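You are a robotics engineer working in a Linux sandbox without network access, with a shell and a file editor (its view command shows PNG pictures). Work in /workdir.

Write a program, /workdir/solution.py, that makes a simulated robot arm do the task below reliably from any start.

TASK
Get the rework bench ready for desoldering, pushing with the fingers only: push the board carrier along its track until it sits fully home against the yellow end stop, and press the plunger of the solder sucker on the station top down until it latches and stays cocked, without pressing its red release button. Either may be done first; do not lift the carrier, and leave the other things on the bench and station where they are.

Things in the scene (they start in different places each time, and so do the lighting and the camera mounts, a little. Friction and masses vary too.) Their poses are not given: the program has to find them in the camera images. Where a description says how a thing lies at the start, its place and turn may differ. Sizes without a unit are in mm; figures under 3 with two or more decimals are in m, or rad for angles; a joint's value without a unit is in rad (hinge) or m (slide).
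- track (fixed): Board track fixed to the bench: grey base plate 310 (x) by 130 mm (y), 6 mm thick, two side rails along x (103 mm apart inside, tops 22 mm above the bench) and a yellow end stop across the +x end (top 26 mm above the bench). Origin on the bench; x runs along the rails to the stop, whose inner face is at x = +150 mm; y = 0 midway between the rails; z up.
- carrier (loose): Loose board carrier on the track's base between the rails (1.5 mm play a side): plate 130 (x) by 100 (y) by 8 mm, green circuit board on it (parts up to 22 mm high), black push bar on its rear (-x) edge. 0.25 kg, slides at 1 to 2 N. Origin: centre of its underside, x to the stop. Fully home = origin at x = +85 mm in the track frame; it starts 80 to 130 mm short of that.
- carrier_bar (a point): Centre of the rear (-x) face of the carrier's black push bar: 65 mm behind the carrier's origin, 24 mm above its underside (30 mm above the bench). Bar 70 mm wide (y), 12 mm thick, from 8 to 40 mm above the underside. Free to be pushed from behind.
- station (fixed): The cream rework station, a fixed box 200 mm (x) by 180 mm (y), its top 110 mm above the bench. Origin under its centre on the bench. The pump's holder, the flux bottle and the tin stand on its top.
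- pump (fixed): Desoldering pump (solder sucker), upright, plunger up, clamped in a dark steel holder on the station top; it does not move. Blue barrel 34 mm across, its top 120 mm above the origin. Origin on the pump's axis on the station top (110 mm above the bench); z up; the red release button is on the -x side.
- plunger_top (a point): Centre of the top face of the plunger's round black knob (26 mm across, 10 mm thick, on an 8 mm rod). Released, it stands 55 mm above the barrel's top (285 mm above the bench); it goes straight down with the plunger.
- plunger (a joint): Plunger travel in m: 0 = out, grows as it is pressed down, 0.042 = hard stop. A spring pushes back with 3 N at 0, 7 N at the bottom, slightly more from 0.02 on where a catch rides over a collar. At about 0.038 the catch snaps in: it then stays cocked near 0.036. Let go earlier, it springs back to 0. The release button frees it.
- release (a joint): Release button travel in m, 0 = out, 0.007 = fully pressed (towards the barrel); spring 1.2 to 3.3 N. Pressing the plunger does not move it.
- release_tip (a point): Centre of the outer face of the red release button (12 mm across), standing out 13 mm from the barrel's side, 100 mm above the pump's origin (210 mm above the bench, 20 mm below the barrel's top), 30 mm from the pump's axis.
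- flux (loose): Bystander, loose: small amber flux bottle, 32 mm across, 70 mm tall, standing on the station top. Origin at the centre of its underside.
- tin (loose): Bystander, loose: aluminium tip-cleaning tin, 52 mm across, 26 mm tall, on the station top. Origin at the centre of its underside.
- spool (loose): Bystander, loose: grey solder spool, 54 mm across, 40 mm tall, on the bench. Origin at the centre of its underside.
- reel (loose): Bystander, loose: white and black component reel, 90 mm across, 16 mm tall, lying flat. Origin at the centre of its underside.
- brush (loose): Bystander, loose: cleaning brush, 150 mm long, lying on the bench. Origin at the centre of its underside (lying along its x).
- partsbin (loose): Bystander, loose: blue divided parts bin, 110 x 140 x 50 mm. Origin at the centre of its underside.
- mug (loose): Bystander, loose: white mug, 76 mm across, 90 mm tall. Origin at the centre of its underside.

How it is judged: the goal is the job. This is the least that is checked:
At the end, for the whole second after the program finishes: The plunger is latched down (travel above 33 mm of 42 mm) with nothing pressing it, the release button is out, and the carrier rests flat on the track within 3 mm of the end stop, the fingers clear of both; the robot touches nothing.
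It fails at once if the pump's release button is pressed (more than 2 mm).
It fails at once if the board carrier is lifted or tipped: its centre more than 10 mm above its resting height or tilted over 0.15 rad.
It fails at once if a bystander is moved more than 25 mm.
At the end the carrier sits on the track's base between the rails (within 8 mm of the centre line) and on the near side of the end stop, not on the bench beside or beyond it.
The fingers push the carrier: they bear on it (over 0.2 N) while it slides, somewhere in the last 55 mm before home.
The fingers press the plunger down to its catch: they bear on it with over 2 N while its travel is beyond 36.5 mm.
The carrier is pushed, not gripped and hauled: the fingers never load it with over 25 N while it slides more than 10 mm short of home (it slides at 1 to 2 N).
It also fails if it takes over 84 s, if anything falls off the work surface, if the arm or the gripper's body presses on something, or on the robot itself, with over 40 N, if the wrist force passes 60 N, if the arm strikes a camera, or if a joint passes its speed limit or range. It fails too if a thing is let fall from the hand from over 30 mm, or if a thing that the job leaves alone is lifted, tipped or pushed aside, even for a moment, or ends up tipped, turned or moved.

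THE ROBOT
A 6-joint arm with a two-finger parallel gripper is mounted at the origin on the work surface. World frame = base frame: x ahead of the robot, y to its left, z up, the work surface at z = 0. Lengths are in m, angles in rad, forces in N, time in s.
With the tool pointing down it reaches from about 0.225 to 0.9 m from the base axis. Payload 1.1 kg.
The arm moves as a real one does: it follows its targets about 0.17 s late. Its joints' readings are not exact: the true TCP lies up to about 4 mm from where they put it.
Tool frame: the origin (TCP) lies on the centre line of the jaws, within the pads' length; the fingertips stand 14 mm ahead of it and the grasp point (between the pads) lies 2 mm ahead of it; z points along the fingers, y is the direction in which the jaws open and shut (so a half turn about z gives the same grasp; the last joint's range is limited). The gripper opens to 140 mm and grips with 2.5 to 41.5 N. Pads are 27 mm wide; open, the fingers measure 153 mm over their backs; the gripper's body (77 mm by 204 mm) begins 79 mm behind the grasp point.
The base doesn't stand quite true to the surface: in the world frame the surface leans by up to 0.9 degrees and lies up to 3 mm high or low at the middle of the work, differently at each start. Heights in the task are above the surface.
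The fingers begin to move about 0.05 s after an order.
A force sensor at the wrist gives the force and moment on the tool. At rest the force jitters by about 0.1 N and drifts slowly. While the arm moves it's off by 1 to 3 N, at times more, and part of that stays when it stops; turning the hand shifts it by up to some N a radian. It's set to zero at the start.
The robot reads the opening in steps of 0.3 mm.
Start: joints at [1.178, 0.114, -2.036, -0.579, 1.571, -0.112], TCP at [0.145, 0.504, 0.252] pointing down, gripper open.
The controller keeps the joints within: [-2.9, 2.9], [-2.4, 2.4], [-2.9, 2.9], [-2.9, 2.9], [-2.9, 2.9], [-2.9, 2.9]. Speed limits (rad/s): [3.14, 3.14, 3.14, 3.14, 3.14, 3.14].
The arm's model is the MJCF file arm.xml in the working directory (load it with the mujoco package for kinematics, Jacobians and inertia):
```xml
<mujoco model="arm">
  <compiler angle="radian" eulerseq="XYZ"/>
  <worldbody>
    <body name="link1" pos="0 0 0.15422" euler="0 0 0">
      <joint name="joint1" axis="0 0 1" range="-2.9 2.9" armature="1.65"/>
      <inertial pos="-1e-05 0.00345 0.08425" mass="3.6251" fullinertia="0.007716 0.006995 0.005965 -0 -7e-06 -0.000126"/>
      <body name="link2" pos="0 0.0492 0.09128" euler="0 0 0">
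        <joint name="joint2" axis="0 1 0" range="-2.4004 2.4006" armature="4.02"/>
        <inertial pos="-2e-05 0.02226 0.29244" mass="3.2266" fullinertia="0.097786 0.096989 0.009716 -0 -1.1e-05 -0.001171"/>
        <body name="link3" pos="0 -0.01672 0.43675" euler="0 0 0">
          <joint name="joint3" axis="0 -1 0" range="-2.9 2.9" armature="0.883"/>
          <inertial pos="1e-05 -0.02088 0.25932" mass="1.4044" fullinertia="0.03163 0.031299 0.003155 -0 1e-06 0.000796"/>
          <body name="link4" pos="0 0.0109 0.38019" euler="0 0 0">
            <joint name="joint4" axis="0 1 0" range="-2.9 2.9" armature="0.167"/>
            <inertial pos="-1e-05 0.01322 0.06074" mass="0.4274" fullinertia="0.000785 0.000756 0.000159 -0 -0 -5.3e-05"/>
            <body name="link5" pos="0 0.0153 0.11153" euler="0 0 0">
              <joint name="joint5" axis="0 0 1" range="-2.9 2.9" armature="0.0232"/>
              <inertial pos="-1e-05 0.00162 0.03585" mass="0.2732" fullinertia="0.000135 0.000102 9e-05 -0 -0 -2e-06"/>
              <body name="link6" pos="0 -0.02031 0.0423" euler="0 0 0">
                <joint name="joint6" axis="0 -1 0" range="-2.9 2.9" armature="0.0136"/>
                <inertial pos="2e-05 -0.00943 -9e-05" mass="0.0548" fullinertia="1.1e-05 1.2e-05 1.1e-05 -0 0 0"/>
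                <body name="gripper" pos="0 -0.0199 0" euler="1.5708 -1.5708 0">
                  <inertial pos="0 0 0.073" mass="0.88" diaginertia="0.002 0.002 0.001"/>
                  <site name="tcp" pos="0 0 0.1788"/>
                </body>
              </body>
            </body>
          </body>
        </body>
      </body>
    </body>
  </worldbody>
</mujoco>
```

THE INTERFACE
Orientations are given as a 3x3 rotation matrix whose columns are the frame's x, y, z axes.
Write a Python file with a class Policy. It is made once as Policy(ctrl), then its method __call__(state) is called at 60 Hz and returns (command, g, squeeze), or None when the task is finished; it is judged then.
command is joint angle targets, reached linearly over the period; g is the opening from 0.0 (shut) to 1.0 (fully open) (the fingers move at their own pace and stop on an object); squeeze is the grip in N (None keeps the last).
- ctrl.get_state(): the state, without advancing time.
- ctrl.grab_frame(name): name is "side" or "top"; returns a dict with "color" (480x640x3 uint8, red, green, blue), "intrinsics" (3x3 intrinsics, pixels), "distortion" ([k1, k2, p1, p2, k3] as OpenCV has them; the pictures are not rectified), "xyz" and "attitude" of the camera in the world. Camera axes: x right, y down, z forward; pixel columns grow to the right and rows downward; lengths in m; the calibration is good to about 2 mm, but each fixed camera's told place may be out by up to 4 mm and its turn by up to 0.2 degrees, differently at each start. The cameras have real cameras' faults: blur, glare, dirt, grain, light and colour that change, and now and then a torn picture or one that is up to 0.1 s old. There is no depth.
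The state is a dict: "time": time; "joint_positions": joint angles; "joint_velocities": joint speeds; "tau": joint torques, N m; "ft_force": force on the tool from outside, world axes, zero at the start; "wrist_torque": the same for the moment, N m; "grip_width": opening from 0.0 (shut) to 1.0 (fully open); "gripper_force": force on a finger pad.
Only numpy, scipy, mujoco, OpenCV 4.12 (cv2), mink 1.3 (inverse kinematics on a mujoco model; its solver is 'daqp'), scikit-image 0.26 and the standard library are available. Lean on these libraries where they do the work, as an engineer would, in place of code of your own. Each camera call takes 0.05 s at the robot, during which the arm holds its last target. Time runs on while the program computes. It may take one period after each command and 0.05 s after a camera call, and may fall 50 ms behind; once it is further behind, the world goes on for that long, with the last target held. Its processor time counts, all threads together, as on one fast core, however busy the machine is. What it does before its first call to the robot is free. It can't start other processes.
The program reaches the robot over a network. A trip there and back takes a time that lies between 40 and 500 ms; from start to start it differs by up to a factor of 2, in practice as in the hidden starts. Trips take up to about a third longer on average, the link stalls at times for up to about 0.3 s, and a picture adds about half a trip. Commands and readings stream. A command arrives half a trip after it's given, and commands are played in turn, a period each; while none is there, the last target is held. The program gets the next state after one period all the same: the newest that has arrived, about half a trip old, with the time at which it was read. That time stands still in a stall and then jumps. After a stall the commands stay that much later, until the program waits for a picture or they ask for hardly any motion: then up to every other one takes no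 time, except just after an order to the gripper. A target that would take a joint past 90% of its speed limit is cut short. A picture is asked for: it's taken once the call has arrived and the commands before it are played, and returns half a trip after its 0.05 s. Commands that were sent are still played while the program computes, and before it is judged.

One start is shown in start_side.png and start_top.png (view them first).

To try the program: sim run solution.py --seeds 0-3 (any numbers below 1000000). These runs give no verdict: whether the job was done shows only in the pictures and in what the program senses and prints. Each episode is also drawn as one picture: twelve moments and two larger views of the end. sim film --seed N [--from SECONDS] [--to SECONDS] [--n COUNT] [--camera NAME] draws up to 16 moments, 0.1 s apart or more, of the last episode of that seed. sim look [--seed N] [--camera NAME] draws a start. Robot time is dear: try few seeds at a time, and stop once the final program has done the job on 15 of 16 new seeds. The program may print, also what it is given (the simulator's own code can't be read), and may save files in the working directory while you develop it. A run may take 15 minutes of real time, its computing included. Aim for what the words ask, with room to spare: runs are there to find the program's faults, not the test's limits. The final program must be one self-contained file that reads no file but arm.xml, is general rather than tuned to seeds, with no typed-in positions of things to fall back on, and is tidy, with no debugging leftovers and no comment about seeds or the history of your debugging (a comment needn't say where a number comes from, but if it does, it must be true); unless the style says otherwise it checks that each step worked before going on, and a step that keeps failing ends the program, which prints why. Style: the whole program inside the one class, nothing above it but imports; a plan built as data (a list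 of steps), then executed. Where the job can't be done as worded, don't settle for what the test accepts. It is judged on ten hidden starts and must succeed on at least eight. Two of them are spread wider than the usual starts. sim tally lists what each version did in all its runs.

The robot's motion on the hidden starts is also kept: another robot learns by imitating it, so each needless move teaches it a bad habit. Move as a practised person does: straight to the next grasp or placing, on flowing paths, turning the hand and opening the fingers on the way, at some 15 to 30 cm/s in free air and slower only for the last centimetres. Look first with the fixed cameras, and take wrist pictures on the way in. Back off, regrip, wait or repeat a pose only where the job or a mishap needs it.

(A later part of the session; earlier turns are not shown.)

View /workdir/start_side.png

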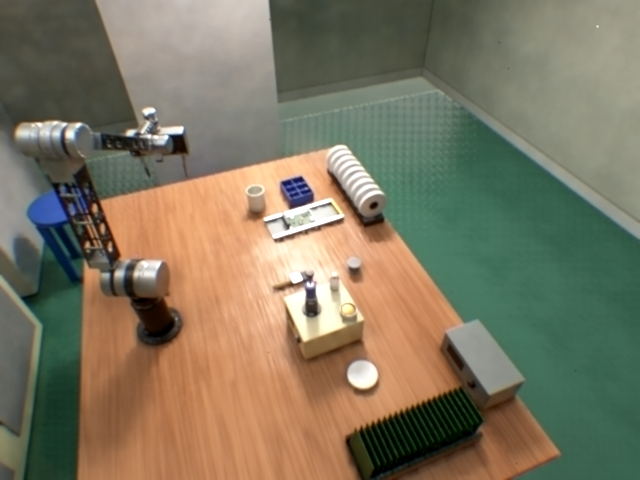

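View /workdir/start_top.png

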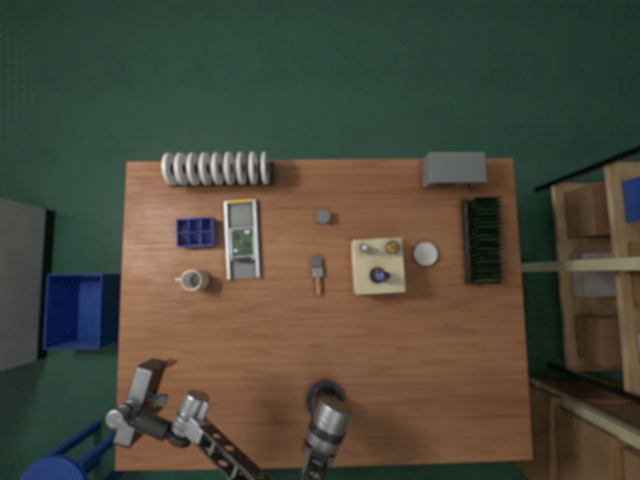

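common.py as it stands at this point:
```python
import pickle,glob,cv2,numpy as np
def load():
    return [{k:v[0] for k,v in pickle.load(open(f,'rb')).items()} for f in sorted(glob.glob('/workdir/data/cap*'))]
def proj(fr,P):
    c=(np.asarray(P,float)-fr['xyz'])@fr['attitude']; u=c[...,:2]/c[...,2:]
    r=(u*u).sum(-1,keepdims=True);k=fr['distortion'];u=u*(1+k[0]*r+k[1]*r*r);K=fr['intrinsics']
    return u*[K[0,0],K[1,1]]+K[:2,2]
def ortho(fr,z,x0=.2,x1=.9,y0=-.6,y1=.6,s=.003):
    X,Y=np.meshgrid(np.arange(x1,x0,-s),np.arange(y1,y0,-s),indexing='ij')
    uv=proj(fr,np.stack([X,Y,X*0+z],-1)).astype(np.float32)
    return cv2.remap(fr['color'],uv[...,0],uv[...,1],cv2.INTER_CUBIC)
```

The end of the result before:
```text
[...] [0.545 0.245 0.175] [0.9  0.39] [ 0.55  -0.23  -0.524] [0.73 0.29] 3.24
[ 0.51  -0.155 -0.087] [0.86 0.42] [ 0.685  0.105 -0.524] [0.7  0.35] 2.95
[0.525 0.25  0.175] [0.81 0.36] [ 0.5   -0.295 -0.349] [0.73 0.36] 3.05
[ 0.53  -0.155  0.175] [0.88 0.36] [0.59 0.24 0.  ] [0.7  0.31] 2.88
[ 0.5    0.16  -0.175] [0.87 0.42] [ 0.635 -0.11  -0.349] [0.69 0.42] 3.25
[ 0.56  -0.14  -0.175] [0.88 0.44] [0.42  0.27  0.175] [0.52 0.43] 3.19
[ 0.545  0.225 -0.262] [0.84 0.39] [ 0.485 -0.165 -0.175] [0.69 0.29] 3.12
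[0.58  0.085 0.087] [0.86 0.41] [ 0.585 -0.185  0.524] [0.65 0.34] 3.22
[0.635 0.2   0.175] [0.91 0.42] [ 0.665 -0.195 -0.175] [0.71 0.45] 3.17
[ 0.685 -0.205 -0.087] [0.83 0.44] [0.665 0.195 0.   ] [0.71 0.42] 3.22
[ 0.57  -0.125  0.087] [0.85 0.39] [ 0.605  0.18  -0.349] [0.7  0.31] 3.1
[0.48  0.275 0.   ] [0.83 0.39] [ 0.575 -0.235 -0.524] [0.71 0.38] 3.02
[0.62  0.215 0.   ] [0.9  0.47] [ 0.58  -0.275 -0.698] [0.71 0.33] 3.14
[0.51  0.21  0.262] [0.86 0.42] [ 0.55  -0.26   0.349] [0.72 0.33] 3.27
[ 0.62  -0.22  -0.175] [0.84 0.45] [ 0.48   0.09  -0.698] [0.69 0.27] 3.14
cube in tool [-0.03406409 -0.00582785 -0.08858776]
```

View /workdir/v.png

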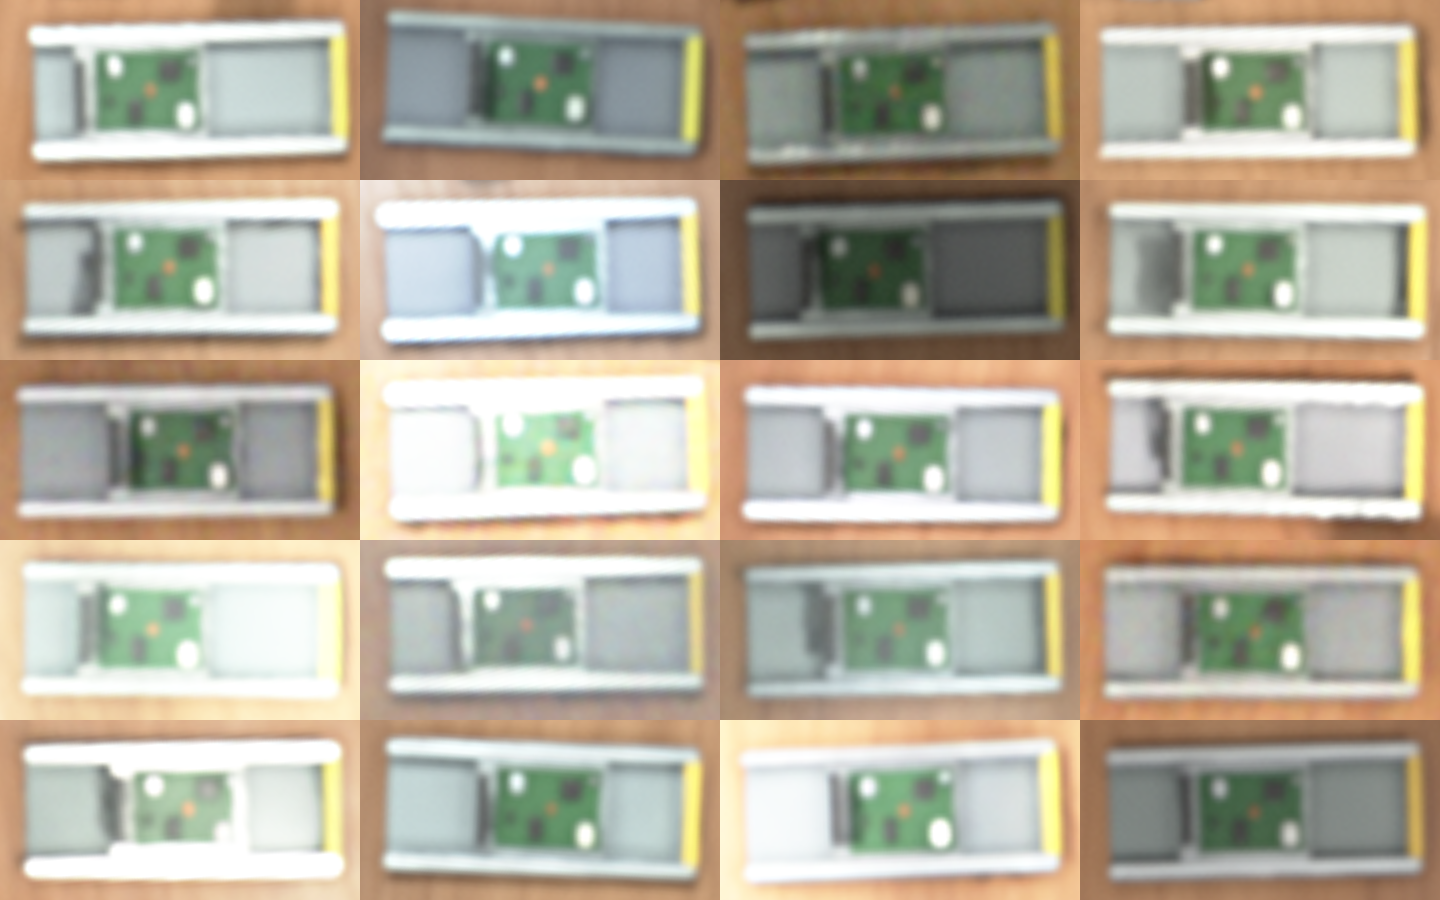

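```bash
cd /workdir; cat > solution.py <<'E'
import cv2
import mink
import mujoco
import numpy as np
from scipy.optimize import least_squares


class Policy:
    """Pushes the board carrier home and cocks the solder sucker with the fingertips."""

    # ---- The scene (m), each thing in its own frame
    STATION_TOP = 0.110
    KNOB_TOP = 0.285
    BAR_REAR = -0.065
    CARRIER_HOME = 0.085
    RAIL_ENDS = (-0.145, 0.165)
    # Seen from above: (x from, x to, half width, typical colour), painted in turn.
    TRACK_PLAN = [(-0.175, 0.195, 0.092, (190, 130, 90)), (-0.145, 0.165, 0.065, (170, 175, 175)),
                  (-0.065, 0.040, 0.040, (70, 120, 70)), (0.150, 0.165, 0.052, (230, 210, 70))]
    STATION_PLAN = [(-0.125, 0.125, 0.115, (190, 130, 90)), (-0.100, 0.100, 0.090, (230, 230, 185))]
    # Stacked cylinders: (radius, z from, z to, paint).
    PUMP_SHAPE = [(0.032, 0.110, 0.118, 1), (0.023, 0.118, 0.165, 2), (0.017, 0.165, 0.230, 3),
                  (0.004, 0.230, 0.275, 4), (0.013, 0.275, 0.285, 4)]
    BOARD = (-0.047, 0.058, 0.041)
    BLUR = 1.0

    # ------------------------------------------------------------------ seeing

    @staticmethod
    def project(frame, points):
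        """Pixels of world points."""
        seen = (np.asarray(points, float) - frame["xyz"]) @ frame["attitude"]
        flat = seen[..., :2] / seen[..., 2:]
        r2 = np.minimum((flat ** 2).sum(-1, keepdims=True), 2.0)
        k1, k2, _, _, k3 = frame["distortion"]
        lens = frame["intrinsics"]
        return flat * (1 + r2 * (k1 + r2 * (k2 + r2 * k3))) * lens.diagonal()[:2] + lens[:2, 2]

    @staticmethod
    def place(pose, x, y, z):
        """World points of points given in the frame of a thing at pose (x, y, yaw)."""
        c, s = np.cos(pose[2]), np.sin(pose[2])
        return np.stack(np.broadcast_arrays(pose[0] + c * x - s * y, pose[1] + s * x + c * y, z), -1)

    @staticmethod
    def tones(colour):
        """Green over red, green over blue and brightness, as logarithms."""
        log = np.log(colour.astype(np.float32) + 20)
        return cv2.transform(log, np.array([[-1, 1, 0], [0, 1, -1], [1 / 3, 1 / 3, 1 / 3]]))

    def sample(self, frame, points):
        """The picture's tones at a grid of world points."""
        pixels = self.project(frame, points).astype(np.float32)
        smooth = cv2.GaussianBlur(frame["color"], (0, 0), 1.0)
        return self.tones(cv2.remap(smooth, pixels, None, cv2.INTER_LINEAR, borderMode=cv2.BORDER_REPLICATE))

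    def search(self, frames, plan, height, yaws, weights):
        """Rough pose and correlation of a flat pattern, sought over all that the arm can reach."""
        cell, half = 0.008, 90
        middle = np.array([0.55, 0.0])
        axis = np.arange(-half, half + 1) * cell
        grid = self.place((*middle, 0), *np.meshgrid(axis, axis), height)
        views = [self.sample(frame, grid) for frame in frames]
        x, y = np.meshgrid(np.arange(plan[0][0], plan[0][1], cell / 4), np.arange(-plan[0][2], plan[0][2], cell / 4))
        pattern = np.full(x.shape + (3,), plan[0][3], np.float32)
        for x0, x1, width, colour in plan[1:]:
            pattern[(x > x0) & (x < x1) & (abs(y) < width)] = colour
        pattern = self.tones(cv2.resize(pattern, None, fx=0.25, fy=0.25, interpolation=cv2.INTER_AREA))
        pairs = [(view[..., k].copy(), pattern[..., k].copy(), weight / len(views))
                 for view in views for k, weight in enumerate(weights) if weight]
        best = (None, -1.0)
        for yaw in yaws:
            turn = cv2.getRotationMatrix2D((half, half), np.degrees(yaw), 1)
            scores = sum(weight * cv2.matchTemplate(
                cv2.warpAffine(view, turn, view.shape, borderMode=cv2.BORDER_REPLICATE), wanted, cv2.TM_CCOEFF_NORMED)
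                for view, wanted, weight in pairs)
            _, score, _, (column, row) = cv2.minMaxLoc(scores)
            if score > best[1]:
                origin = self.place((*middle, yaw), axis[column] - cell / 2 - plan[0][0],
                                    axis[row] - cell / 2 + plan[0][2], 0)
                best = (np.array([*origin[:2], yaw]), score)
        return best

    def search_pump(self, frames, station):
        """Rough place of the pump: a dark foot under a blue barrel on the station top, in both pictures."""
        x, y = np.meshgrid(np.arange(-0.08, 0.08, 0.003), np.arange(-0.08, 0.08, 0.003))
        score = 0
        for frame in frames:
            top, foot, barrel = (self.sample(frame, self.place(station, x, y, z))
                                 for z in (self.STATION_TOP, 0.135, 0.200))
            cream = np.median(top, axis=(0, 1))
            dark = cv2.blur(cream[2] - foot[..., 2], (7, 7))
            blue = cv2.blur((barrel - cream) @ np.float32([1, -2, 0]), (5, 5))
            score = score + dark / dark.max() + 0.5 * blue / abs(blue).max()
        best = np.unravel_index(score.argmax(), score.shape)
        return self.place(station, x[best], y[best], 0)[:2]

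    def track_solids(self, frame, guess):
        """Track and carrier at (x, y, yaw, carrier's x) as (corners, paint), from far to near."""
        def box(x0, x1, y0, y1, z0, z1, paint):
            return self.place(guess, *np.meshgrid((x0, x1), (y0, y1), (z0, z1))).reshape(-1, 3), paint

        def rail(side):
            span = (*self.RAIL_ENDS, side * 0.0515, side * 0.065)
            return [box(*span, 0.0, 0.022, 2), box(*span, 0.022, 0.022, 3)]

        across = self.place((0, 0, guess[2]), 0, 1, 0)[:2]
        near = 1 if (frame["xyz"][:2] - guess[:2]) @ across > 0 else -1
        at = guess[3]
        return [box(*self.RAIL_ENDS, -0.065, 0.065, 0.0, 0.006, 1), *rail(-near),
                box(0.150, self.RAIL_ENDS[1], -0.0515, 0.0515, 0.006, 0.026, 4),
                box(at - 0.065, at + 0.065, -0.05, 0.05, 0.006, 0.014, 5),
                box(at + self.BOARD[0], at + self.BOARD[1], -self.BOARD[2], self.BOARD[2], 0.016, 0.018, 6),
                box(at - 0.065, at - 0.053, -0.035, 0.035, 0.014, 0.046, 7), *rail(near)]

    def pump_solids(self, guess):
        """The pump at (x, y) as (rim points, paint), from foot to knob."""
        angle = np.linspace(0, 2 * np.pi, 16, endpoint=False)[:, None]
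        return [(self.place((*guess, 0), r * np.cos(angle), r * np.sin(angle), np.array([z0, z1])).reshape(-1, 3), paint)
                for r, z0, z1, paint in self.PUMP_SHAPE]

    def refine(self, frame, solids_at, guess, steps, backdrop=()):
        """Moves a painted model until it explains the picture; the paints' colours are fitted along with it.

        Returns the fitted parameters and the share of the picture's variance that the model explains.
        """
        fine, margin = 4, 5
        outline = self.project(frame, np.vstack([corners for corners, _ in solids_at(guess)]))
        low = np.maximum(outline.min(0).astype(int) - margin, 0)
        high = np.minimum(outline.max(0).astype(int) + margin + 2, frame["color"].shape[1::-1])
        size = high - low
        if size.min() < 2 * margin:
            return guess, 0.0

        def shares(solids):
            canvas = np.zeros(size[::-1] * fine, np.uint8)
            for corners, paint in solids:
                pixels = (self.project(frame, corners) - low + 0.5) * fine - 0.5
                cv2.fillConvexPoly(canvas, cv2.convexHull(np.int32(np.round(pixels * 16))), paint, shift=4)
            layers = [cv2.resize(cv2.compare(canvas, paint, cv2.CMP_EQ), tuple(size), interpolation=cv2.INTER_AREA)
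                      for paint in sorted({paint for _, paint in solids})]
            return cv2.GaussianBlur(np.dstack(layers) / np.float32(255), (0, 0), self.BLUR)

        near = cv2.dilate(np.uint8(shares(solids_at(guess)).sum(-1) > 0.5), np.ones((3, 3)), iterations=margin - 1) > 0
        seen = frame["color"][low[1]:high[1], low[0]:high[0]][near].astype(float)
        seen = (seen - seen.mean(0)) @ np.array([[1, -2, 0], [1, 2, 2], [1, 0, -2]])
        seen /= seen.std() + 1e-6
        shading = np.column_stack([np.ones(len(seen)), np.argwhere(near) / size[::-1]])

        def misfit(move):
            basis = np.hstack([shading, shares([*backdrop, *solids_at(guess + move * steps)])[near]])
            colours = np.linalg.solve(basis.T @ basis + 1e-3 * np.eye(basis.shape[1]), basis.T @ seen)
            return (basis @ colours - seen).ravel()

        def slopes(move):
            return np.column_stack([misfit(move + d) - misfit(move - d) for d in np.eye(len(move)) / 2])

        fit = least_squares(misfit, np.zeros(len(guess)), slopes, loss="soft_l1", f_scale=0.5, ftol=1e-3,
                            x_scale=4.0, max_nfev=12)
        return guess + fit.x * steps, 1 - np.mean(fit.fun ** 2)
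E
cat > per.py <<'E'
from common import *
import time,sys
from solution import Policy
cv2.setNumThreads(1)
D=load();P=Policy.__new__(Policy);R=[];tiles=[]
np.set_printoptions(suppress=True,linewidth=200)
def over(fr,solids,c,sz,k):
    o=np.round(proj(fr,c)-np.array(sz)/2).astype(int)
    im=cv2.resize(np.ascontiguousarray(fr['color'][o[1]:o[1]+sz[1],o[0]:o[0]+sz[0]]),None,fx=k,fy=k,interpolation=cv2.INTER_CUBIC)
    for cs,_ in solids: cv2.polylines(im,[cv2.convexHull(np.int32((proj(fr,cs)-o+.5)*k))],True,(255,0,255),1)
    return im
for d in D:
    F=[d['top'],d['side']];t=time.process_time()
    tr,s1=P.search(F,P.TRACK_PLAN,.02,np.radians(np.arange(-90,91,6)),(.6,.4,0))
    st,s2=P.search(F,P.STATION_PLAN,.11,np.radians(np.arange(-90,90,10)),(.6,0,.4))
    pu=P.search_pump(F,st);t1=time.process_time()
    T=[P.refine(f,lambda g:P.track_solids(f,g),np.array([*tr,-.02]),np.array([.002,.002,.015,.003])) for f in F]
    top=[(P.place(st,*np.meshgrid((-.1,.1),(-.09,.09)),.11).reshape(-1,3),9)]
    U=[P.refine(f,P.pump_solids,pu,np.array([.002,.002]),top) for f in F]
    print(np.round([s1,s2,T[0][1],T[1][1],U[0][1],U[1][1]],2),'car',round(T[0][0][3]*1e3),'co',((T[0][0][:3]-tr)*1e3).round(),'dT',((T[0][0]-T[1][0])*1e3).round(),'co',((U[0][0]-pu)*1e3).round(),'dU',((U[0][0]-U[1][0])*1e3).round(),round(t1-t,2),round(time.process_time()-t1,2))
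    R.append((T,U,st))
    tiles.append(np.vstack([over(F[i],P.pump_solids(U[i][0]),[*pu,.19],(36,(36,56)[i]),4) for i in (0,1)]))
pickle.dump(R,open('fits.pkl','wb'))
cv2.imwrite('v.png',np.vstack([np.hstack(tiles[:11]),np.hstack(tiles[11:22])])[:,:,::-1])
E
OMP_NUM_THREADS=1 python per.py
```

View /workdir/v.png

```text
[0.84 0.75 0.84 0.83 0.92 0.75] car -41 co [8. 2. 6.] dT [ 5.  4. -1.  3.] co [  3. -13.] dU [ 8. 10.] 0.5 1.57
[0.84 0.68 0.77 0.8  0.86 0.83] car -7 co [  0.   6. -47.] dT [-2. 12. 10. -6.] co [-5. -2.] dU [-3. 13.] 0.46 1.88
[0.83 0.72 0.73 0.83 0.85 0.8 ] car -11 co [  1.   2. -15.] dT [  5.   1. -11.  -4.] co [4. 5.] dU [ 6. 12.] 0.5 1.09
[0.87 0.7  0.83 0.78 0.91 0.85] car -1 co [-1. -1. 43.] dT [-1. -3.  8. 16.] co [ 8. 16.] dU [ 2. -5.] 0.49 1.6
[0.87 0.69 0.82 0.84 0.89 0.81] car -15 co [ 2.  4. 42.] dT [ 1.  7. -5. -0.] co [ -2. -16.] dU [ 8. 14.] 0.48 1.62
[0.82 0.69 0.71 0.73 0.87 0.71] car -10 co [ -2.   3. -16.] dT [ 1. -3. -3.  2.] co [4. 2.] dU [ 4. 13.] 0.45 1.05
[0.86 0.67 0.84 0.8  0.96 0.86] car -33 co [ 3.  6. 41.] dT [ 2.  7.  4. -2.] co [ 5. 15.] dU [ 4. 16.] 0.47 1.02
[0.88 0.73 0.79 0.72 0.85 0.79] car -23 co [  1.   1. -47.] dT [ 4. -6. -3.  0.] co [ 2. -7.] dU [3. 3.] 0.46 0.87
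[0.85 0.7  0.84 0.78 0.88 0.85] car -7 co [-9.  2. 23.] dT [-5. -5. 11. -0.] co [ 2. 14.] dU [-6. -7.] 0.49 1.63
[0.81 0.73 0.65 0.78 0.85 0.84] car -16 co [-1.  0. -2.] dT [ 10.  -3.  -0. -11.] co [  0. -13.] dU [8. 6.] 0.48 1.36
[0.86 0.72 0.8  0.75 0.83 0.86] car -20 co [  2.   1. -42.] dT [  0.  -6.   3. -13.] co [4. 8.] dU [  2. -17.] 0.52 1.91
[0.86 0.69 0.79 0.62 0.86 0.86] car -33 co [ 8.  2. 18.] dT [ 9.  2. -2. -1.] co [6. 3.] dU [ 3. -0.] 0.46 0.77
[0.86 0.52 0.81 0.82 0.81 0.76] car -26 co [ 1.  2. 25.] dT [-7.  0. -6.  1.] co [-3. 10.] dU [1. 8.] 0.46 1.1
[0.81 0.68 0.84 0.9  0.9  0.82] car -19 co [-1.  1. 64.] dT [ 8. -0.  9. -1.] co [10. -4.] dU [10. 15.] 0.48 1.29
[0.86 0.65 0.77 0.68 0.88 0.71] car -13 co [-2.  2.  2.] dT [ 0.  8. -8.  4.] co [2. 1.] dU [-0.  9.] 0.49 1.28
[0.89 0.7  0.81 0.82 0.86 0.87] car -8 co [  3.   0. -36.] dT [ -2.  -4. -10.   1.] co [-2. -6.] dU [-5. -4.] 0.48 1.46
[0.82 0.72 0.79 0.79 0.86 0.93] car -4 co [ 2.  1. 25.] dT [3. 7. 3. 2.] co [ 3. 12.] dU [1. 3.] 0.48 1.36
[0.84 0.69 0.8  0.85 0.86 0.85] car -8 co [ -3.   4. -51.] dT [ -5.   9.  -8. -11.] co [-1.  6.] dU [-0. 10.] 0.5 1.51
[0.82 0.71 0.8  0.8  0.79 0.76] car -12 co [ -4.   0. -70.] dT [-2. -7.  2.  3.] co [-8. -9.] dU [-3. -5.] 0.5 0.92
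[0.88 0.7  0.83 0.81 0.88 0.88] car -13 co [-1. -2. 24.] dT [ -0.   1. -15.   2.] co [3. 3.] dU [-0.  8.] 0.45 0.93
[0.84 0.72 0.85 0.81 0.81 0.87] car -37 co [ 5.  9. 31.] dT [ -1.   4. -14.   3.] co [ 2. -1.] dU [-2.  1.] 0.47 1.29
[0.82 0.69 0.8  0.88 0.87 0.78] car -35 co [ 9. -1. 15.] dT [11.  7. 12. -5.] co [5. 8.] dU [ 5. 10.] 0.46 1.56
```

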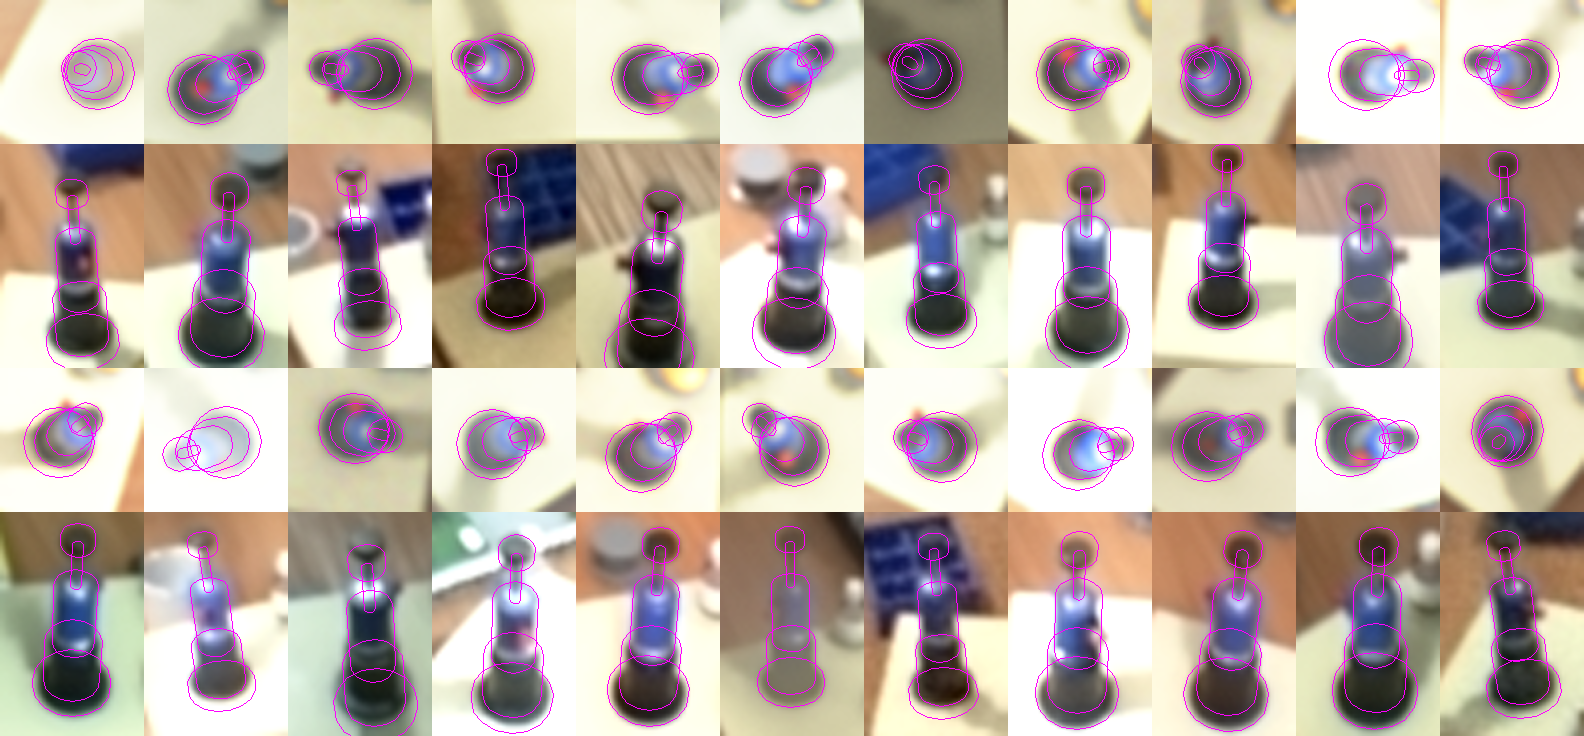

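```bash
cd /workdir; cat > avg.py <<'E'
from common import *
from solution import Policy
D=load();R=pickle.load(open('fits.pkl','rb'));P=Policy.__new__(Policy)
u,v=np.meshgrid(np.arange(-.18,.2,.001),np.arange(.09,-.09,-.001))
out=[]
for i,n in enumerate(('top','side')):
    A=[];B=[];gs=[]
    for d,(T,U,st) in zip(D,R):
        g=T[i][0];uv=proj(d[n],P.place(g,u,v,.022)).astype(np.float32)
        A.append(cv2.remap(d[n]['color'],uv[...,0],uv[...,1],cv2.INTER_CUBIC))
        x,y=np.meshgrid(np.arange(-.14,.15,.001),np.arange(-.01,.035,.003))
        t=P.sample(d[n],P.place(g,x,y,.017))@np.float32([1,1,0]);p=np.median(t,0)
        k=np.r_[-np.ones(8),np.ones(16),np.zeros(72),np.ones(16),-np.ones(8)]; k=np.r_[-np.ones(10),np.ones(10),np.zeros(84),np.ones(10),-np.ones(10)]
        c=x[0][np.convolve(p,k,'same')[62:-62].argmax()+62];gs.append(c-g[3])
        uv=proj(d[n],P.place(g,u+c,v,.017)).astype(np.float32)
        B.append(cv2.remap(d[n]['color'],uv[...,0],uv[...,1],cv2.INTER_CUBIC))
    print((np.array(gs)*1e3).round())
    for Z in (A,B):
        im=cv2.resize(np.mean(Z,0).astype(np.uint8),None,fx=2,fy=2)
        for xx in range(-150,200,50): cv2.line(im,((xx+180)*2,0),((xx+180)*2,360),(255,0,0),1)
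        for yy in (-50,0,50): cv2.line(im,(0,(90-yy)*2),(760,(90-yy)*2),(255,0,0),1)
        out.append(im)
cv2.imwrite('v.png',np.vstack([np.hstack(out[:2]),np.hstack(out[2:])])[:,:,::-1])
E
python avg.py
```

View /workdir/v.png

```text
[ 8. 11.  7.  6.  9. 24.  7.  9. 21. 24. 22. 11.  8.  8. 14.  5. 13. 22.
 22.  7.  6.  9.]
[ 7.  4.  5. 22.  9. 27.  5.  9. 20.  6.  7.  9.  6.  8. 15.  4. 16.  6.
 22.  5.  6.  9.]
```

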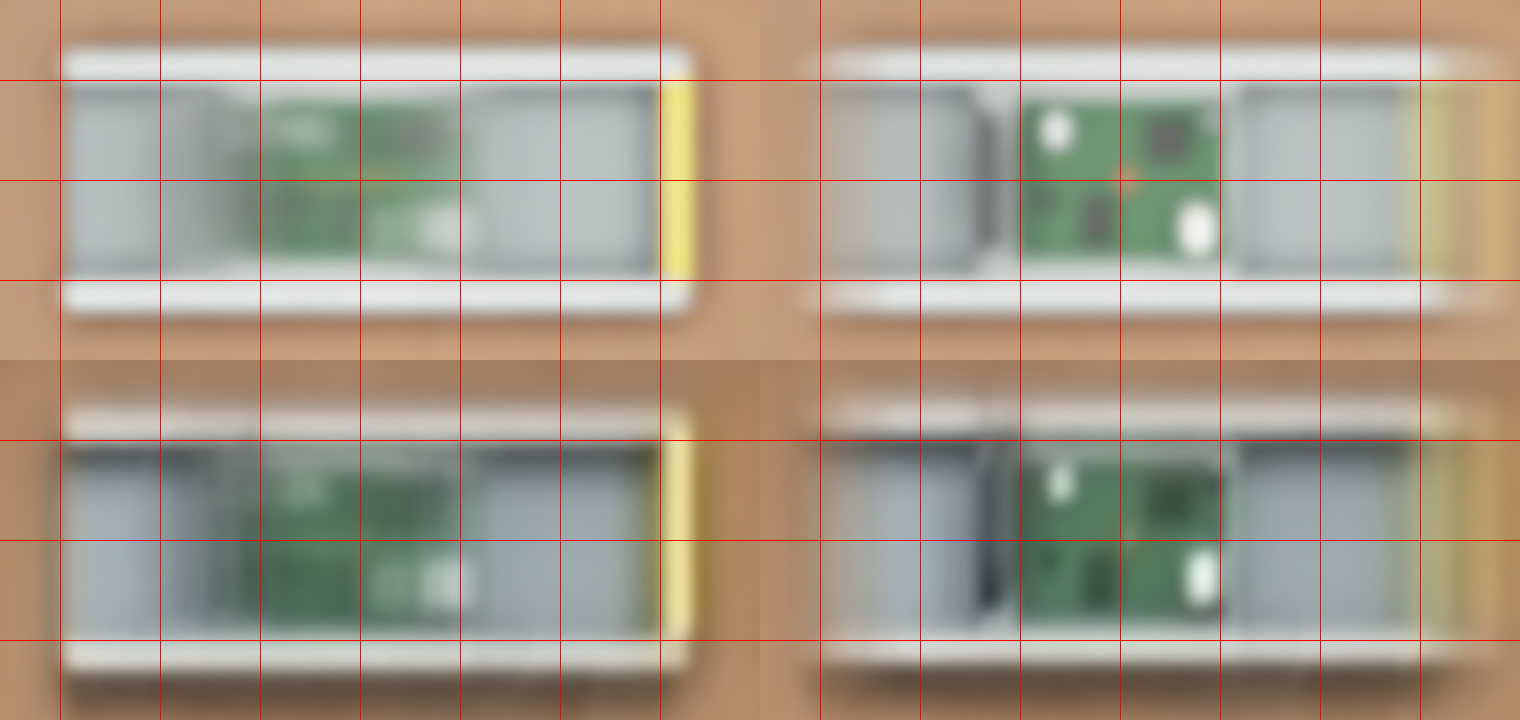

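```bash
cd /workdir; python - <<'E'
s=open('solution.py').read()
s=s.replace("BOARD = (-0.047, 0.058, 0.041)\n    BLUR = 1.0\n",'''BOARD = (-0.045, 0.058, 0.039)    # x from, x to, half width
    PLUNGER_STROKE = 0.042

    # ---- The hand and its motion (m, s, N). Paths are those of the point midway between the shut fingertips.
    PERIOD = 1 / 60
    TIP_AHEAD = 0.014
    FINGER_BACK = 0.0065
    SQUEEZE = 15.0
    PUSH_HEIGHT = 0.024
    TRAVEL_SPEED, WORK_SPEED, CREEP_SPEED = 0.28, 0.07, 0.008
    ACCELERATION = 0.6
    DOUBT = 0.012    # how far a stop may lie from where it is expected
    STOP_FORCE = 5.0

    def __init__(self, ctrl):
        self.ctrl = ctrl
        cv2.setNumThreads(1)
        model = mujoco.MjModel.from_xml_path("arm.xml")
        self.commanded, self.measured = mink.Configuration(model), mink.Configuration(model)
        self.reach = mink.FrameTask("tcp", "site", position_cost=1.0, orientation_cost=0.3)
        self.limits = [mink.ConfigurationLimit(model)]
        self.state = ctrl.get_state()
        self.commanded.update(self.state["joint_positions"])
        self.tip, self.yaw = self.hand_pose(self.commanded)
        self.readings = []
        self.script = self.run()

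    def __call__(self, state):
        self.state = state
        self.measured.update(state["joint_positions"])
        self.readings.append((state["time"], *self.hand_pose(self.measured)[0], *state["ft_force"]))
        return next(self.script, None)

    def run(self):
        self.look()
        up = np.array([0, 0, 1.0])
        along = self.place((0, 0, self.track[2]), 1, 0, 0)
        yaw = self.track[2]
        def behind_bar(carrier):
            return self.place(self.track, carrier + self.BAR_REAR - self.FINGER_BACK, 0, self.track_z + self.PUSH_HEIGHT)
        touch, home = behind_bar(self.carrier), behind_bar(self.CARRIER_HOME)
        corner = touch - 0.028 * along
        yield from self.follow([(self.swing(self.tip, corner + 0.03 * up, 0), self.TRAVEL_SPEED),
              ([corner, touch - 0.01 * along], self.WORK_SPEED), ([home - self.DOUBT * along], self.WORK_SPEED),
              ([home + self.DOUBT * along], self.CREEP_SPEED)], yaw, lambda: self.felt(home, along, 6))
        corner = home - 0.025 * along
        bottom = self.knob - self.PLUNGER_STROKE * up
        yield from self.follow([([corner, corner + 0.03 * up], 0.12), (self.swing(corner + 0.03 * up, self.knob + 0.015 * up, 0.05), self.TRAVEL_SPEED),
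              ([bottom + self.DOUBT * up], self.WORK_SPEED), ([bottom - self.DOUBT * up], self.CREEP_SPEED)], yaw, lambda: self.felt(bottom, -up, 14))
        yield from self.follow([([self.knob + 0.02 * up], self.WORK_SPEED)], yaw, lambda: False)

    def felt(self, point, way, f):
        r = np.array(self.readings[-1])
        return (r[1:4] - point) @ way > -0.02 and np.linalg.norm(r[1:4] - point) < 0.03 and -r[4:] @ way > f

    # ------------------------------------------------------------------ moving

    def hand_pose(self, configuration):
        """Where the fingertips are, and the heading of the jaws' line of motion."""
        pose = configuration.get_transform_frame_to_world("tcp", "site").as_matrix()
        return pose[:3, 3] + self.TIP_AHEAD * pose[:3, 2], np.arctan2(pose[1, 1], pose[0, 1])

    def command(self, tip, yaw):
        """The order that puts the shut fingertips at tip, pointing down."""
        self.tip, self.yaw = tip, yaw
        c, s = np.cos(yaw), np.sin(yaw)
        attitude = mink.SO3.from_matrix(np.array([[-s, c, 0], [c, s, 0], [0, 0, -1]]))
        self.reach.set_target(mink.SE3.from_rotation_and_translation(attitude, tip + (0, 0, self.TIP_AHEAD)))
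        rate = mink.solve_ik(self.commanded, [self.reach], self.PERIOD, "daqp", damping=1e-5, limits=self.limits)
        self.commanded.integrate_inplace(rate, self.PERIOD)
        return self.commanded.q, 0.0, self.SQUEEZE

    @staticmethod
    def swing(start, end, arch):
        """Control points of a curve that gains its height early and comes down on end from above."""
        height = max(start[2], end[2]) + arch
        return [(*start[:2], height), (*end[:2], height), end]

    def follow(self, legs, yaw, until):
        """Runs without a halt through legs, each (Bezier control points, top speed). True if until() cut it short."""
        points, speeds = [self.tip], [legs[0][1]]
        for controls, speed in legs:
            points.extend(BPoly(np.array([points[-1], *controls])[:, None], [0, 1])(np.linspace(0, 1, 81)[1:]))
            speeds.extend([speed] * 80)
        points, speeds = np.array(points), np.array(speeds)
        gaps = np.linalg.norm(np.diff(points, axis=0), axis=1) + 1e-9
        run = np.r_[0, np.cumsum(gaps)]
        bend = np.linalg.norm(np.diff(np.diff(points, axis=0) / gaps[:, None], axis=0), axis=1) / gaps[1:]
        speeds[1:-1] = np.minimum(speeds[1:-1], np.maximum(np.sqrt(1.5 * self.ACCELERATION / (bend + 1e-9)), 0.03))
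        speeds[-1] = 0.0
        room = 2 * self.ACCELERATION * run
        squares = np.minimum.accumulate((speeds ** 2 + room)[::-1])[::-1] - room
        first_yaw, done, speed = self.yaw, 0.0, 0.0
        turn = (yaw - first_yaw + np.pi / 2) % np.pi - np.pi / 2
        while done < run[-1]:
            if until():
                return True
            allowed = np.sqrt(max(np.interp(done, run, squares), 0.0))
            speed = max(min(speed + self.ACCELERATION * self.PERIOD, allowed), 0.004)
            done += speed * self.PERIOD
            share = min(done / (0.6 * run[-1]), 1.0)
            yield self.command(np.array([np.interp(done, run, axis) for axis in points.T]),
                               first_yaw + turn * share ** 2 * (3 - 2 * share))
        return False
''')
s=s.replace("from scipy.optimize","from scipy.interpolate import BPoly\nfrom scipy.optimize").replace("self.BLUR","1.0")
s=s.replace('''    @staticmethod
    def project(''','''    def look(self):
        """Finds the track, the carrier and the plunger's knob in one picture from each camera."""
        frames = [self.ctrl.grab_frame(name) for name in ("top", "side")]
        self.locate(frames)

    def locate(self, frames):
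        track, track_score = self.search(frames, self.TRACK_PLAN, 0.02, np.radians(np.arange(-90, 91, 6)), (0.6, 0.4, 0))
        station, station_score = self.search(frames, self.STATION_PLAN, self.STATION_TOP,
                                             np.radians(np.arange(-90, 90, 10)), (0.6, 0, 0.4))
        carrier = self.search_carrier(frames, [track] * 2)
        tracks = [self.refine(frame, lambda pose: self.track_solids(frame, pose, carrier), track,
                              np.array([0.002, 0.002, 0.015])) for frame in frames]
        pump = self.search_pump(frames, station)
        top = [(self.place(station, *np.meshgrid((-0.1, 0.1), (-0.09, 0.09)), self.STATION_TOP).reshape(-1, 3), 9)]
        pumps = [self.refine(frame, self.pump_solids, pump, np.array([0.002, 0.002]), top) for frame in frames]
        self.carrier = self.search_carrier(frames, [pose for pose, _ in tracks])
        *middle, self.track_z = self.triangulate(frames, tracks, 0.02)
        self.track = np.array([*middle, np.mean([pose[2] for pose, _ in tracks])])
        self.knob = self.triangulate(frames, pumps, 0.17) + (0, 0, self.KNOB_TOP)
        self.dbg = (track_score, station_score, track, tracks, pump, pumps, carrier)

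    @staticmethod
    def triangulate(frames, fits, height):
        """Place of a thing's origin from the cameras' sight lines through it at the given height.

        The bench is known to lie near z = 0 about as well as each sight line is known.
        """
        normal, target = np.diag([0.0, 0.0, 1.0]), np.array([0.0, 0.0, height])
        for frame, (pose, _) in zip(frames, fits):
            point = np.array([*pose[:2], height])
            ray = (point - frame["xyz"]) / np.linalg.norm(point - frame["xyz"])
            across = np.eye(3) - np.outer(ray, ray)
            normal, target = normal + across, target + across @ point
        return np.linalg.solve(normal, target) - (0, 0, height)

    @staticmethod
    def project(''')
s=s.replace('''    def track_solids(self, frame, guess):
        """Track and carrier at (x, y, yaw, carrier's x) as''','''    def search_carrier(self, frames, tracks):
        """The carrier's x on the track, from the two ends of its green board."""
        x, y = np.meshgrid(np.arange(-0.140, 0.155, 0.001), np.arange(-0.010, 0.035, 0.003))
        green = sum(np.median(self.sample(frame, self.place(track, x, y, 0.017)) @ np.float32([1, 1, 0]), axis=0)
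                    for frame, track in zip(frames, tracks))
        length = round((self.BOARD[1] - self.BOARD[0]) * 1000)
        board = np.r_[-np.ones(10), np.ones(10), np.full(length - 20, 0.1), np.ones(10), -np.ones(10)]
        return x[0, np.correlate(green, board - board.mean()).argmax() + 10] - self.BOARD[0]

    def track_solids(self, frame, guess, at):
        """The track at (x, y, yaw) with the carrier at x = at, as''').replace("        at = guess[3]\n","")
s=s.replace("dark = cv2.blur(cream[2] - foot[..., 2], (7, 7))","dark = cv2.GaussianBlur(cream[2] - foot[..., 2], (0, 0), 4)").replace("blue = cv2.blur((barrel - cream) @ np.float32([1, -2, 0]), (5, 5))","blue = cv2.GaussianBlur((barrel - cream) @ np.float32([1, -2, 0]), (0, 0), 3)")
open('solution.py','w').write(s)
E
cat > per.py <<'E'
from common import *
import time,sys
from solution import Policy
cv2.setNumThreads(1)
D=load();P=Policy.__new__(Policy)
np.set_printoptions(suppress=True,linewidth=200)
for d in D:
    F=[d['top'],d['side']];t=time.process_time();P.locate(F)
    s1,s2,tr,T,pu,U,c=P.dbg
    print(np.round([s1,s2,T[0][1],T[1][1],U[0][1],U[1][1]],2),'car',round(c*1e3),round(P.carrier*1e3),'co',((P.track-tr)*1e3).round(),'dT',((T[0][0]-T[1][0])*1e3).round(),'co',((P.knob[:2]-pu)*1e3).round(),'dU',((U[0][0]-U[1][0])*1e3).round(),'z',round(P.track_z*1e3),round(P.knob[2]*1e3-285),round(time.process_time()-t,2))
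E
OMP_NUM_THREADS=1 python per.py
cat > mkdev.py <<'E'
s=open('solution.py').read().replace('class Policy:','class Base:')
s+='''

class Policy(Base):
    def __init__(self, ctrl):
        import time
        self.log=[];self.frames=[];self.over=0;self.t0=time.time()
        outer=self
        class C:
            def get_state(s): return ctrl.get_state()
            def grab_frame(s,n):
                f=ctrl.grab_frame(n);outer.frames.append(f);return f
        super().__init__(C())
    def __call__(self,state):
        import pickle
        out=None if self.over else super().__call__(state)
        if out is None:
            self.over+=1
            if self.over==1: self.tend=state['time']
            if self.over<30: return self.last
            end=[self.ctrl.grab_frame(n) for n in ('top','side')]
            pickle.dump(dict(log=self.log,frames=self.frames,tend=self.tend,**{k:getattr(self,k,None) for k in ('track','track_z','carrier','knob')}),open('/workdir/data/run_%d.pkl'%(self.t0*1000),'wb'))
            return None
        self.last=out
        self.log.append(np.r_[state['time'],self.hand_pose(self.measured)[0],state['ft_force'],self.tip,state['wrist_torque'],state['grip_width'],state['joint_positions'],out[0]])
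        return out
'''
open('dev.py','w').write(s)
E
python mkdev.py
```

```text
[0.84 0.75 0.82 0.82 0.88 0.74] car -35 -37 co [2. 1. 6.] dT [ 6.  4. -1.] co [ 3. -3.] dU [ 7. 10.] z -1 -3 1.39
[0.84 0.68 0.78 0.8  0.86 0.84] car -1 -2 co [  2.   3. -52.] dT [-2. 12.  9.] co [ 2. -2.] dU [-3. 11.] z -2 -3 1.36
[0.83 0.72 0.73 0.83 0.85 0.8 ] car -10 -10 co [-1.  2. -9.] dT [  2.   1. -11.] co [1. 3.] dU [ 6. 12.] z 0 -3 1.34
[0.87 0.7  0.83 0.77 0.89 0.84] car -3 -3 co [ 1. -1. 39.] dT [-2. -2.  5.] co [ 3. 13.] dU [ 3. -6.] z 1 1 1.25
[0.87 0.69 0.82 0.84 0.86 0.81] car -11 -9 co [-0.  3. 44.] dT [ 1.  7. -8.] co [-2. -8.] dU [ 8. 16.] z -1 -5 1.21
[0.82 0.69 0.78 0.78 0.88 0.7 ] car 5 7 co [ -2.   3. -13.] dT [ 0. -3.  1.] co [ 1. -3.] dU [ 4. 12.] z 1 -3 1.1
[0.86 0.67 0.83 0.8  0.93 0.86] car -31 -32 co [ 2.  3. 39.] dT [2. 7. 3.] co [3. 7.] dU [1. 7.] z -2 -2 1.16
[0.88 0.73 0.79 0.73 0.85 0.8 ] car -19 -17 co [ -4.   2. -47.] dT [ 4. -5. -0.] co [ 2. -5.] dU [3. 2.] z 1 -1 1.16
[0.85 0.7  0.84 0.76 0.87 0.85] car 1 6 co [-5.  4. 18.] dT [-6. -5. 10.] co [4. 9.] dU [-6. -7.] z 2 2 1.33
[0.81 0.73 0.73 0.78 0.84 0.83] car -1 0 co [-7.  2. -2.] dT [12. -3.  6.] co [ -2. -10.] dU [8. 6.] z 0 -2 1.19
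[0.86 0.72 0.83 0.74 0.83 0.85] car -2 -3 co [  0.   3. -41.] dT [ 1. -5.  1.] co [2. 8.] dU [  2. -16.] z 1 3 1.58
[0.86 0.69 0.78 0.61 0.86 0.86] car -27 -26 co [ 1.  3. 19.] dT [ 9.  2. -1.] co [5. 3.] dU [ 3. -0.] z -1 0 1.2
[0.86 0.52 0.81 0.81 0.8  0.76] car -22 -24 co [ 2.  2. 28.] dT [-7.  0. -4.] co [-2.  5.] dU [1. 9.] z 0 -2 1.31
[0.81 0.68 0.84 0.9  0.88 0.81] car -24 -20 co [-2.  1. 59.] dT [ 7. -0.  9.] co [ 1. -4.] dU [11. 17.] z 0 -5 1.3
[0.86 0.65 0.77 0.68 0.88 0.71] car -8 -5 co [-3.  0.  5.] dT [ 3.  8. -9.] co [ 3. -2.] dU [-0.  9.] z -2 -2 1.23
[0.89 0.7  0.8  0.81 0.87 0.88] car -7 -9 co [  2.   1. -32.] dT [-0. -3. -8.] co [4. 1.] dU [-5. -4.] z 1 1 1.21
[0.82 0.72 0.79 0.76 0.85 0.93] car 3 5 co [-0. -1. 23.] dT [3. 7. 5.] co [2. 8.] dU [0. 2.] z -2 0 1.14
[0.84 0.69 0.82 0.85 0.86 0.85] car 5 7 co [ -0.   1. -47.] dT [-4.  9. -8.] co [0. 4.] dU [-0. 10.] z -2 -2 1.33
[0.82 0.71 0.81 0.82 0.78 0.77] car 1 2 co [ -3.   2. -69.] dT [-1. -7.  4.] co [-1. -3.] dU [-2. -5.] z 2 1 1.28
[0.88 0.7  0.83 0.81 0.87 0.88] car -15 -14 co [ 0. -3. 32.] dT [  0.   1. -16.] co [2. 1.] dU [0. 8.] z 0 -2 1.1
[0.84 0.72 0.84 0.78 0.81 0.86] car -32 -35 co [ 3.  6. 40.] dT [  0.   5. -13.] co [2. 1.] dU [-2.  1.] z -1 0 1.35
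[0.82 0.69 0.77 0.87 0.88 0.78] car -25 -24 co [-2. -2.  9.] dT [ 7.  8. 13.] co [2. 4.] dU [5. 8.] z -3 -2 1.37
```

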